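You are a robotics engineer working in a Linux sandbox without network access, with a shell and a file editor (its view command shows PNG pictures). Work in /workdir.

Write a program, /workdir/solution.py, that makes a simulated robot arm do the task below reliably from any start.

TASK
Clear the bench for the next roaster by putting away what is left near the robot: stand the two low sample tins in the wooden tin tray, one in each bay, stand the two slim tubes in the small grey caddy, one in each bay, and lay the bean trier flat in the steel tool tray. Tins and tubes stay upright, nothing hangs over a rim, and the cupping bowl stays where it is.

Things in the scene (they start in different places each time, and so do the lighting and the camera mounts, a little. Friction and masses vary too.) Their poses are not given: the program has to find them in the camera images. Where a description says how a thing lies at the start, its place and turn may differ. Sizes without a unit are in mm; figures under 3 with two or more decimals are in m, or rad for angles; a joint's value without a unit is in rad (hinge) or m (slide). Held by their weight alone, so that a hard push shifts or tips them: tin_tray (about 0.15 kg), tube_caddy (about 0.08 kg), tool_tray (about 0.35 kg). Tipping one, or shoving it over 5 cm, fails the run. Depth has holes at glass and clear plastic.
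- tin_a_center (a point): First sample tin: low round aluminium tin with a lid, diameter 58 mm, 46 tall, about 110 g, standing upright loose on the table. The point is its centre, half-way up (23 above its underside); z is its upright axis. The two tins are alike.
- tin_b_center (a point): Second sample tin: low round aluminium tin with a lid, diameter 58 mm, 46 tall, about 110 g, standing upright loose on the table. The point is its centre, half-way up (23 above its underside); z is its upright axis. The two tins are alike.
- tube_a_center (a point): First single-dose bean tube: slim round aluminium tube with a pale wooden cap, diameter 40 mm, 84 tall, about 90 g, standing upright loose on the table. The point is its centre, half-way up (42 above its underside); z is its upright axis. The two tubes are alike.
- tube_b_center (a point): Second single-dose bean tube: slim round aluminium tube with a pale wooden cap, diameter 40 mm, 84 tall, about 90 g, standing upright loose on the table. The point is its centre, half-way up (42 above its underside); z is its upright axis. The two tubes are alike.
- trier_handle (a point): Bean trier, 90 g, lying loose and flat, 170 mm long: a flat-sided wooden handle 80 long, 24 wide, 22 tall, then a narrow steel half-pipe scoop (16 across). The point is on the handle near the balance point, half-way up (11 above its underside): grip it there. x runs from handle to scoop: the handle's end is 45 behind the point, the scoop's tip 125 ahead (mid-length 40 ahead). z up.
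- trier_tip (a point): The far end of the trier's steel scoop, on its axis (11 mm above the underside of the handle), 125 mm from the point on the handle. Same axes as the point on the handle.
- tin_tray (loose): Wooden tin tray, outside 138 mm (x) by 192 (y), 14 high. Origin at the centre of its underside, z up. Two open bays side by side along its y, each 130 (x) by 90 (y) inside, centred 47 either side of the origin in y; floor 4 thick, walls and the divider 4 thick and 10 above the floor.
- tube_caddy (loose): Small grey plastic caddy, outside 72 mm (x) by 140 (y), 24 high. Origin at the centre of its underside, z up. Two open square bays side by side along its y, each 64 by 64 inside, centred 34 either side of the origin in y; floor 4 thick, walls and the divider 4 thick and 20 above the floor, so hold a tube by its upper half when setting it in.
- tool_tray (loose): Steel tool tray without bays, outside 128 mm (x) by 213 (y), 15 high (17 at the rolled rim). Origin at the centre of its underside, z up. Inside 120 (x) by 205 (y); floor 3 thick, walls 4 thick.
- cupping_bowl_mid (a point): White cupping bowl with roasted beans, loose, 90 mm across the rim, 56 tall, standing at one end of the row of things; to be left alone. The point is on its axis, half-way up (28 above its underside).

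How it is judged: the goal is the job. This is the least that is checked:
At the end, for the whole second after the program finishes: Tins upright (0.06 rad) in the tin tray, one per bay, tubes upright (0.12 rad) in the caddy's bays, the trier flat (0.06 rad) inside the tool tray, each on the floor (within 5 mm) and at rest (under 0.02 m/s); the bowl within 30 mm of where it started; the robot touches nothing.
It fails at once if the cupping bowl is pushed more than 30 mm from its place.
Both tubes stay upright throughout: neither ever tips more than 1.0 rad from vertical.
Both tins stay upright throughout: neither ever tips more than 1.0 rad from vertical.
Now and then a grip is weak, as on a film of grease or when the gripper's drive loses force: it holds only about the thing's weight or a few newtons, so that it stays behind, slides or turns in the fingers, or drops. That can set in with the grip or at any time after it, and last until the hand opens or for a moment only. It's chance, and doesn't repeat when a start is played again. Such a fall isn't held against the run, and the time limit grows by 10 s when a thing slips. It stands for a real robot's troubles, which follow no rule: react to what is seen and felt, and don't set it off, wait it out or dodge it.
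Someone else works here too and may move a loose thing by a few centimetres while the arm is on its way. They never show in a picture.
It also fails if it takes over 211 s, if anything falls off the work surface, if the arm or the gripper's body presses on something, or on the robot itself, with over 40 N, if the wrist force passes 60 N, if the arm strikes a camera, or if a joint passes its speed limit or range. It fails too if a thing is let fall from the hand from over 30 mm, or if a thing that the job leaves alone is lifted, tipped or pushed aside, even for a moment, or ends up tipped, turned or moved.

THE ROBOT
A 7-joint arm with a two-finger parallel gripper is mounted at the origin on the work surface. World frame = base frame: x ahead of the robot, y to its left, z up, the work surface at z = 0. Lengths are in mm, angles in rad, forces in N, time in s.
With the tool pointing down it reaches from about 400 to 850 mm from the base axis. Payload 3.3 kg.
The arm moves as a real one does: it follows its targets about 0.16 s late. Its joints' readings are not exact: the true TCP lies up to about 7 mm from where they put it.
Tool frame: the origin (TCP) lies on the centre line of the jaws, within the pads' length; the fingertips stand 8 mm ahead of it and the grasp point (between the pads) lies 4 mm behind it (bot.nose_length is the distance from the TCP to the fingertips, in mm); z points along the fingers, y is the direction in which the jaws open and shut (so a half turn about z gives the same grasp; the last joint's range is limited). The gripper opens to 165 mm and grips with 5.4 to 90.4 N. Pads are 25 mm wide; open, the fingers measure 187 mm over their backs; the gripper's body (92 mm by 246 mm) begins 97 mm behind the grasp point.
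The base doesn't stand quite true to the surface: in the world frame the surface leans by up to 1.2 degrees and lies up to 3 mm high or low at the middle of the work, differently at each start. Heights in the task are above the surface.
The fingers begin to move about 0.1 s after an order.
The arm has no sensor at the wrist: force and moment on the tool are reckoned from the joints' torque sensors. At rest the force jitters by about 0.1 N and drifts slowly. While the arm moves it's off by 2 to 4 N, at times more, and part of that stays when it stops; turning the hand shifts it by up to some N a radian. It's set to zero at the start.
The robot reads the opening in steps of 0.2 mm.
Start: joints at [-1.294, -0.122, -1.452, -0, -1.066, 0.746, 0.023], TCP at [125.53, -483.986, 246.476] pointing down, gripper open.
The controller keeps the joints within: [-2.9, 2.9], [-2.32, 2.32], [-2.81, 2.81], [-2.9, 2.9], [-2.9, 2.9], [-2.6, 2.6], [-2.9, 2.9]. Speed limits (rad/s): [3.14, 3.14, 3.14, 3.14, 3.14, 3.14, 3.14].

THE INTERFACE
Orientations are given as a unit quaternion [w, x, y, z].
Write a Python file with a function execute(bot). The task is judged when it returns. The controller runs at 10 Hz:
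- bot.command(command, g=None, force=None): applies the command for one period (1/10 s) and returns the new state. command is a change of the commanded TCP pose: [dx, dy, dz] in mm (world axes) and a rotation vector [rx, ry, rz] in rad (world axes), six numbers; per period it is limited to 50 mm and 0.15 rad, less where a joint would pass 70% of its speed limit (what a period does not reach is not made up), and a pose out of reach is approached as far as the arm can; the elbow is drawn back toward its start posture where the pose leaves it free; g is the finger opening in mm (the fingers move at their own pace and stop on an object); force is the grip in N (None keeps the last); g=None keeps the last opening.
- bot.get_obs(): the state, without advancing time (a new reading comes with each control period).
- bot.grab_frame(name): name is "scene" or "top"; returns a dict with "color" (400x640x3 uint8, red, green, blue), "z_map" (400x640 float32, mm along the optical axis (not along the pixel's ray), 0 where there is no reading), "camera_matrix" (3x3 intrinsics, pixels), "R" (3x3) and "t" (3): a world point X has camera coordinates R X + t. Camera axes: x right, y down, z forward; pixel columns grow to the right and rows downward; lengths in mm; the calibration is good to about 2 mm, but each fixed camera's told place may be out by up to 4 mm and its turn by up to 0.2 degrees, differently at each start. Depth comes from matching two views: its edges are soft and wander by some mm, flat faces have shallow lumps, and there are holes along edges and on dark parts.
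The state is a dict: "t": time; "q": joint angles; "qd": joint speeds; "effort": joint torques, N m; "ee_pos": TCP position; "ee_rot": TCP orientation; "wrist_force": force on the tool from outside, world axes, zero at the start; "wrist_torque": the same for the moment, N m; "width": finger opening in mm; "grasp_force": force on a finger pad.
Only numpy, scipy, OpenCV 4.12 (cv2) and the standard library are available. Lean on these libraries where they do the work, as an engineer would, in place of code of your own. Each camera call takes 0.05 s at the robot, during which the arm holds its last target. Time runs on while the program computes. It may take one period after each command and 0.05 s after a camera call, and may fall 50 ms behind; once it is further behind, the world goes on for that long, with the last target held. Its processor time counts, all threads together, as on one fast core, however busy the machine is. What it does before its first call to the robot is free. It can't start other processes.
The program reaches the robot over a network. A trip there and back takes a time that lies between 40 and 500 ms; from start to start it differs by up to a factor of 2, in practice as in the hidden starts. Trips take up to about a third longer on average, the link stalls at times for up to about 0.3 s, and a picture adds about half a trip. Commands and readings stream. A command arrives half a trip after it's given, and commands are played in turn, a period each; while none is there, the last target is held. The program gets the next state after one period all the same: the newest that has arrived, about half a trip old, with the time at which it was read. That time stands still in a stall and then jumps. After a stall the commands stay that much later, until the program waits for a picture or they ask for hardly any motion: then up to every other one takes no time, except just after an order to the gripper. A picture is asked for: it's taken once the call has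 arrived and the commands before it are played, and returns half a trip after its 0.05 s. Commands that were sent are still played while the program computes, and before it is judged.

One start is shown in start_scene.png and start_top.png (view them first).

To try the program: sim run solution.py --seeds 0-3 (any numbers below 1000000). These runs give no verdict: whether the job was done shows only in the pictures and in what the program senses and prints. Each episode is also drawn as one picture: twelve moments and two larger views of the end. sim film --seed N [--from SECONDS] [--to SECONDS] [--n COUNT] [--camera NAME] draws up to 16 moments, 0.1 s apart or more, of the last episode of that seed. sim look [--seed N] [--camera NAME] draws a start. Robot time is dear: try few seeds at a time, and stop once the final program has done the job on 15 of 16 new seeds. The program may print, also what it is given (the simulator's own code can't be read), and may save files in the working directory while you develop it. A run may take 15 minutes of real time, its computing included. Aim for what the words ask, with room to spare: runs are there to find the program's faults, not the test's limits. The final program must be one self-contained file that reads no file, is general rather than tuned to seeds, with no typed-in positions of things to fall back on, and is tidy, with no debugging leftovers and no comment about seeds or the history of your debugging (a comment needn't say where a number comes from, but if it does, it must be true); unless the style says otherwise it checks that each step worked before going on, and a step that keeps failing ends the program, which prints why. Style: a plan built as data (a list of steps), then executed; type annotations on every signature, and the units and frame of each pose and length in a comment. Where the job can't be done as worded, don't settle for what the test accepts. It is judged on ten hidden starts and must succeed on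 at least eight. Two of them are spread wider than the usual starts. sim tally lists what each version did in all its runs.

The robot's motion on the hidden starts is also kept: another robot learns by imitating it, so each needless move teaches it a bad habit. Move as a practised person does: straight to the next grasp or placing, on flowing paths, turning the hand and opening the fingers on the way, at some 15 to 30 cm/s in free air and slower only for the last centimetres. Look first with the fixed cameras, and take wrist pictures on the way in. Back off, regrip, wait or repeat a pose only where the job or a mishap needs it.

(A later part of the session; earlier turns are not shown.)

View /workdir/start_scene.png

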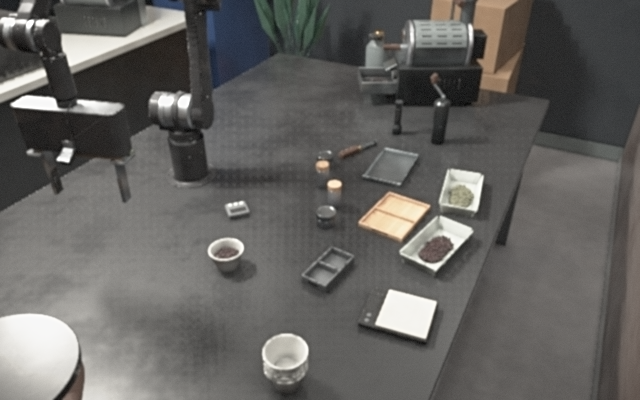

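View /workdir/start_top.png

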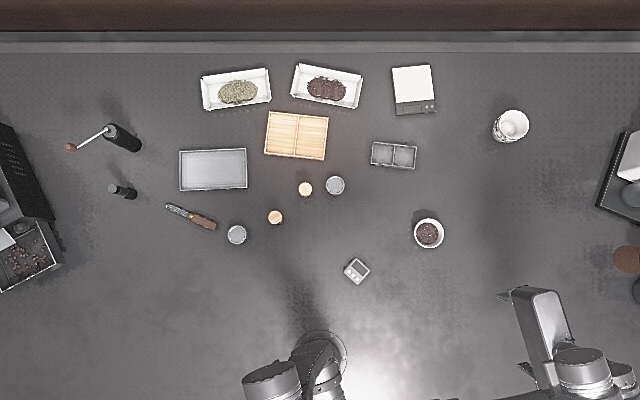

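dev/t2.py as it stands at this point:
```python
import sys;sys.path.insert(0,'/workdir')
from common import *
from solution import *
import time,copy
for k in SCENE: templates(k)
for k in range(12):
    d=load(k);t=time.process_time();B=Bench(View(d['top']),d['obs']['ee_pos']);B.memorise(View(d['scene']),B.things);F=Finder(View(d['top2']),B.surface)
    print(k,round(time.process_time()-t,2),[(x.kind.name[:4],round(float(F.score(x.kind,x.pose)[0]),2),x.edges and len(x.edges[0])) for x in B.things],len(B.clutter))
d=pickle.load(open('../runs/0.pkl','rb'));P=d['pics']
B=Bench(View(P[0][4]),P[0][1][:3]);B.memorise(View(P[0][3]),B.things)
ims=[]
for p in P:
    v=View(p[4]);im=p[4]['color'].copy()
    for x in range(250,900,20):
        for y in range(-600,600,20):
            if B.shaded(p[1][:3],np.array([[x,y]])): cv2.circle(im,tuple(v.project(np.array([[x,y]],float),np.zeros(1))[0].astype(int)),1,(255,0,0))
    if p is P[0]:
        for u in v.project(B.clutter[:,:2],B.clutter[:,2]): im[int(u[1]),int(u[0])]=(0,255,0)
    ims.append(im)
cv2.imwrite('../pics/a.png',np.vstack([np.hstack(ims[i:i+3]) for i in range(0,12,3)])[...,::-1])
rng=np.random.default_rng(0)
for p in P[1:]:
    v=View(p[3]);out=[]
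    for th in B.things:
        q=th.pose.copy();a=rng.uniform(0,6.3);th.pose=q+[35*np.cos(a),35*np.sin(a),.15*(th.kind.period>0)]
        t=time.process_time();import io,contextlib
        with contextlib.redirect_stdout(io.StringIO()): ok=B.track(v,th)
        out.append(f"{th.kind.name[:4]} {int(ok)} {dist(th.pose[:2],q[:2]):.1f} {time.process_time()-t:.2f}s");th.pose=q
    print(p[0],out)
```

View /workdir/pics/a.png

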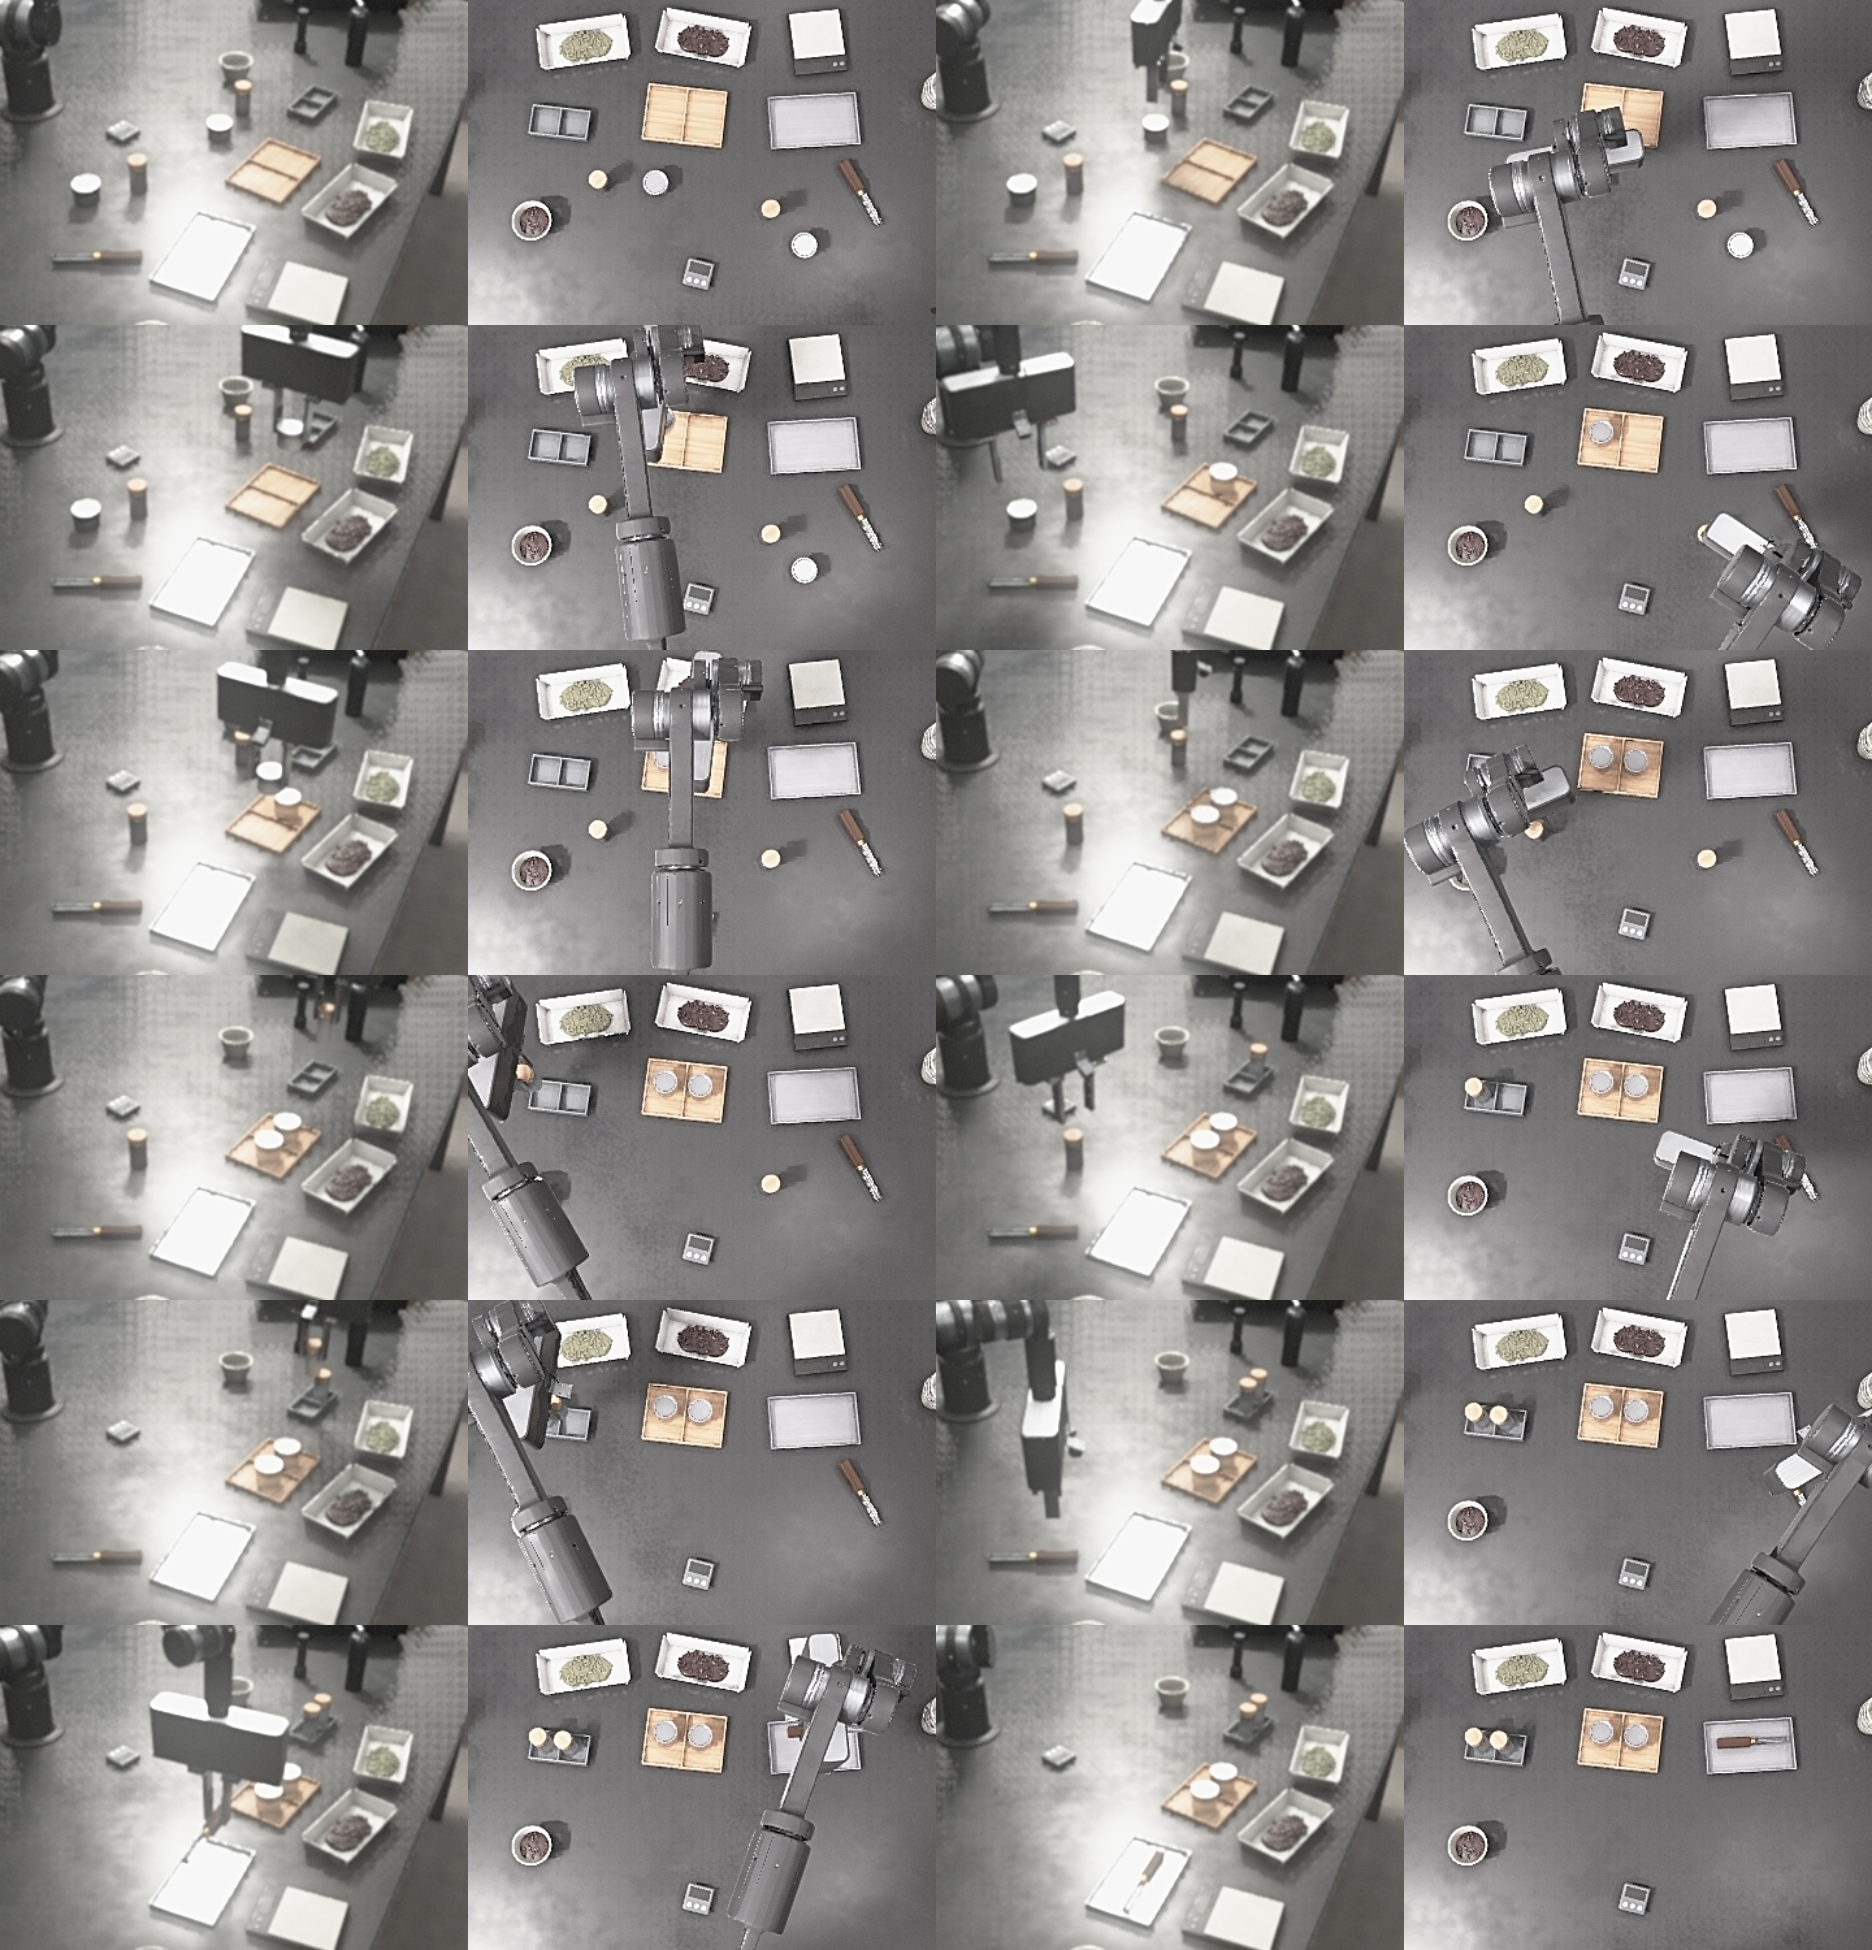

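```bash
cd /workdir/dev; sed -i 's/im\[int(u\[1\]),int(u\[0\])\]/im[min(399,int(u[1])),min(639,int(u[0]))]/; s/for k in range(12):/for k in range(0):/' t2.py; python3 t2.py
```

View /workdir/pics/a.png

```text
item ['tin  1 0.2 0.42s', 'tool 1 0.1 0.52s', 'cadd 1 0.2 0.53s', 'bowl 1 0.2 0.05s', 'tube 1 0.1 0.06s', 'tube 1 0.3 0.05s', 'tin 1 0.2 0.06s', 'tin 1 0.2 0.05s', 'trie 1 0.1 0.33s']
bay ['tin  1 0.3 0.42s', 'tool 1 0.2 0.53s', 'cadd 1 0.0 0.54s', 'bowl 1 0.3 0.06s', 'tube 1 0.3 0.06s', 'tube 1 0.2 0.06s', 'tin 0 35.0 0.06s', 'tin 1 0.3 0.06s', 'trie 1 0.2 0.29s']
item ['tin  1 0.4 0.45s', 'tool 1 0.4 0.55s', 'cadd 1 0.2 0.54s', 'bowl 1 0.2 0.05s', 'tube 1 0.1 0.06s', 'tube 1 0.2 0.06s', 'tin 0 35.0 0.06s', 'tin 1 0.4 0.06s', 'trie 1 0.4 0.30s']
bay ['tin  1 0.2 0.42s', 'tool 1 0.2 0.54s', 'cadd 1 0.2 0.54s', 'bowl 0 35.0 0.05s', 'tube 1 0.5 0.06s', 'tube 1 0.1 0.06s', 'tin 0 35.0 0.06s', 'tin 0 35.0 0.05s', 'trie 1 0.5 0.31s']
item ['tin  1 0.3 0.44s', 'tool 1 0.2 0.49s', 'cadd 1 0.3 0.50s', 'bowl 1 0.7 0.05s', 'tube 1 0.3 0.03s', 'tube 1 0.1 0.05s', 'tin 0 35.0 0.05s', 'tin 0 35.0 0.03s', 'trie 1 0.3 0.44s']
bay ['tin  1 0.2 0.42s', 'tool 1 0.3 0.48s', 'cadd 1 0.2 0.50s', 'bowl 1 0.3 0.05s', 'tube 0 35.0 0.05s', 'tube 1 0.1 0.05s', 'tin 0 35.0 0.05s', 'tin 0 35.0 0.05s', 'trie 1 0.3 0.33s']
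item ['tin  1 0.2 0.40s', 'tool 1 0.1 0.56s', 'cadd 1 0.1 0.51s', 'bowl 1 0.1 0.04s', 'tube 0 35.0 0.05s', 'tube 1 0.4 0.05s', 'tin 0 35.0 0.06s', 'tin 0 35.0 0.08s', 'trie 1 0.4 0.33s']
bay ['tin  1 0.2 0.42s', 'tool 1 0.3 0.50s', 'cadd 1 0.1 0.52s', 'bowl 1 0.1 0.06s', 'tube 0 35.0 0.06s', 'tube 0 35.0 0.06s', 'tin 0 35.0 0.05s', 'tin 0 35.0 0.07s', 'trie 1 0.4 0.47s']
item ['tin  1 0.2 0.46s', 'tool 1 0.3 0.52s', 'cadd 1 0.3 0.52s', 'bowl 1 0.1 0.06s', 'tube 0 35.0 0.06s', 'tube 0 35.0 0.06s', 'tin 0 35.0 0.08s', 'tin 0 35.0 0.08s', 'trie 1 0.4 0.29s']
bay ['tin  1 0.2 0.40s', 'tool 1 0.2 0.53s', 'cadd 1 0.3 0.57s', 'bowl 1 0.3 0.06s', 'tube 0 35.0 0.06s', 'tube 0 35.0 0.05s', 'tin 0 35.0 0.03s', 'tin 0 35.0 0.05s', 'trie 0 35.0 0.34s']
end ['tin  1 0.2 0.40s', 'tool 1 0.2 0.51s', 'cadd 1 0.4 0.49s', 'bowl 1 0.2 0.05s', 'tube 0 35.0 0.03s', 'tube 0 35.0 0.05s', 'tin 0 35.0 0.05s', 'tin 0 35.0 0.03s', 'trie 0 35.0 0.34s']
```

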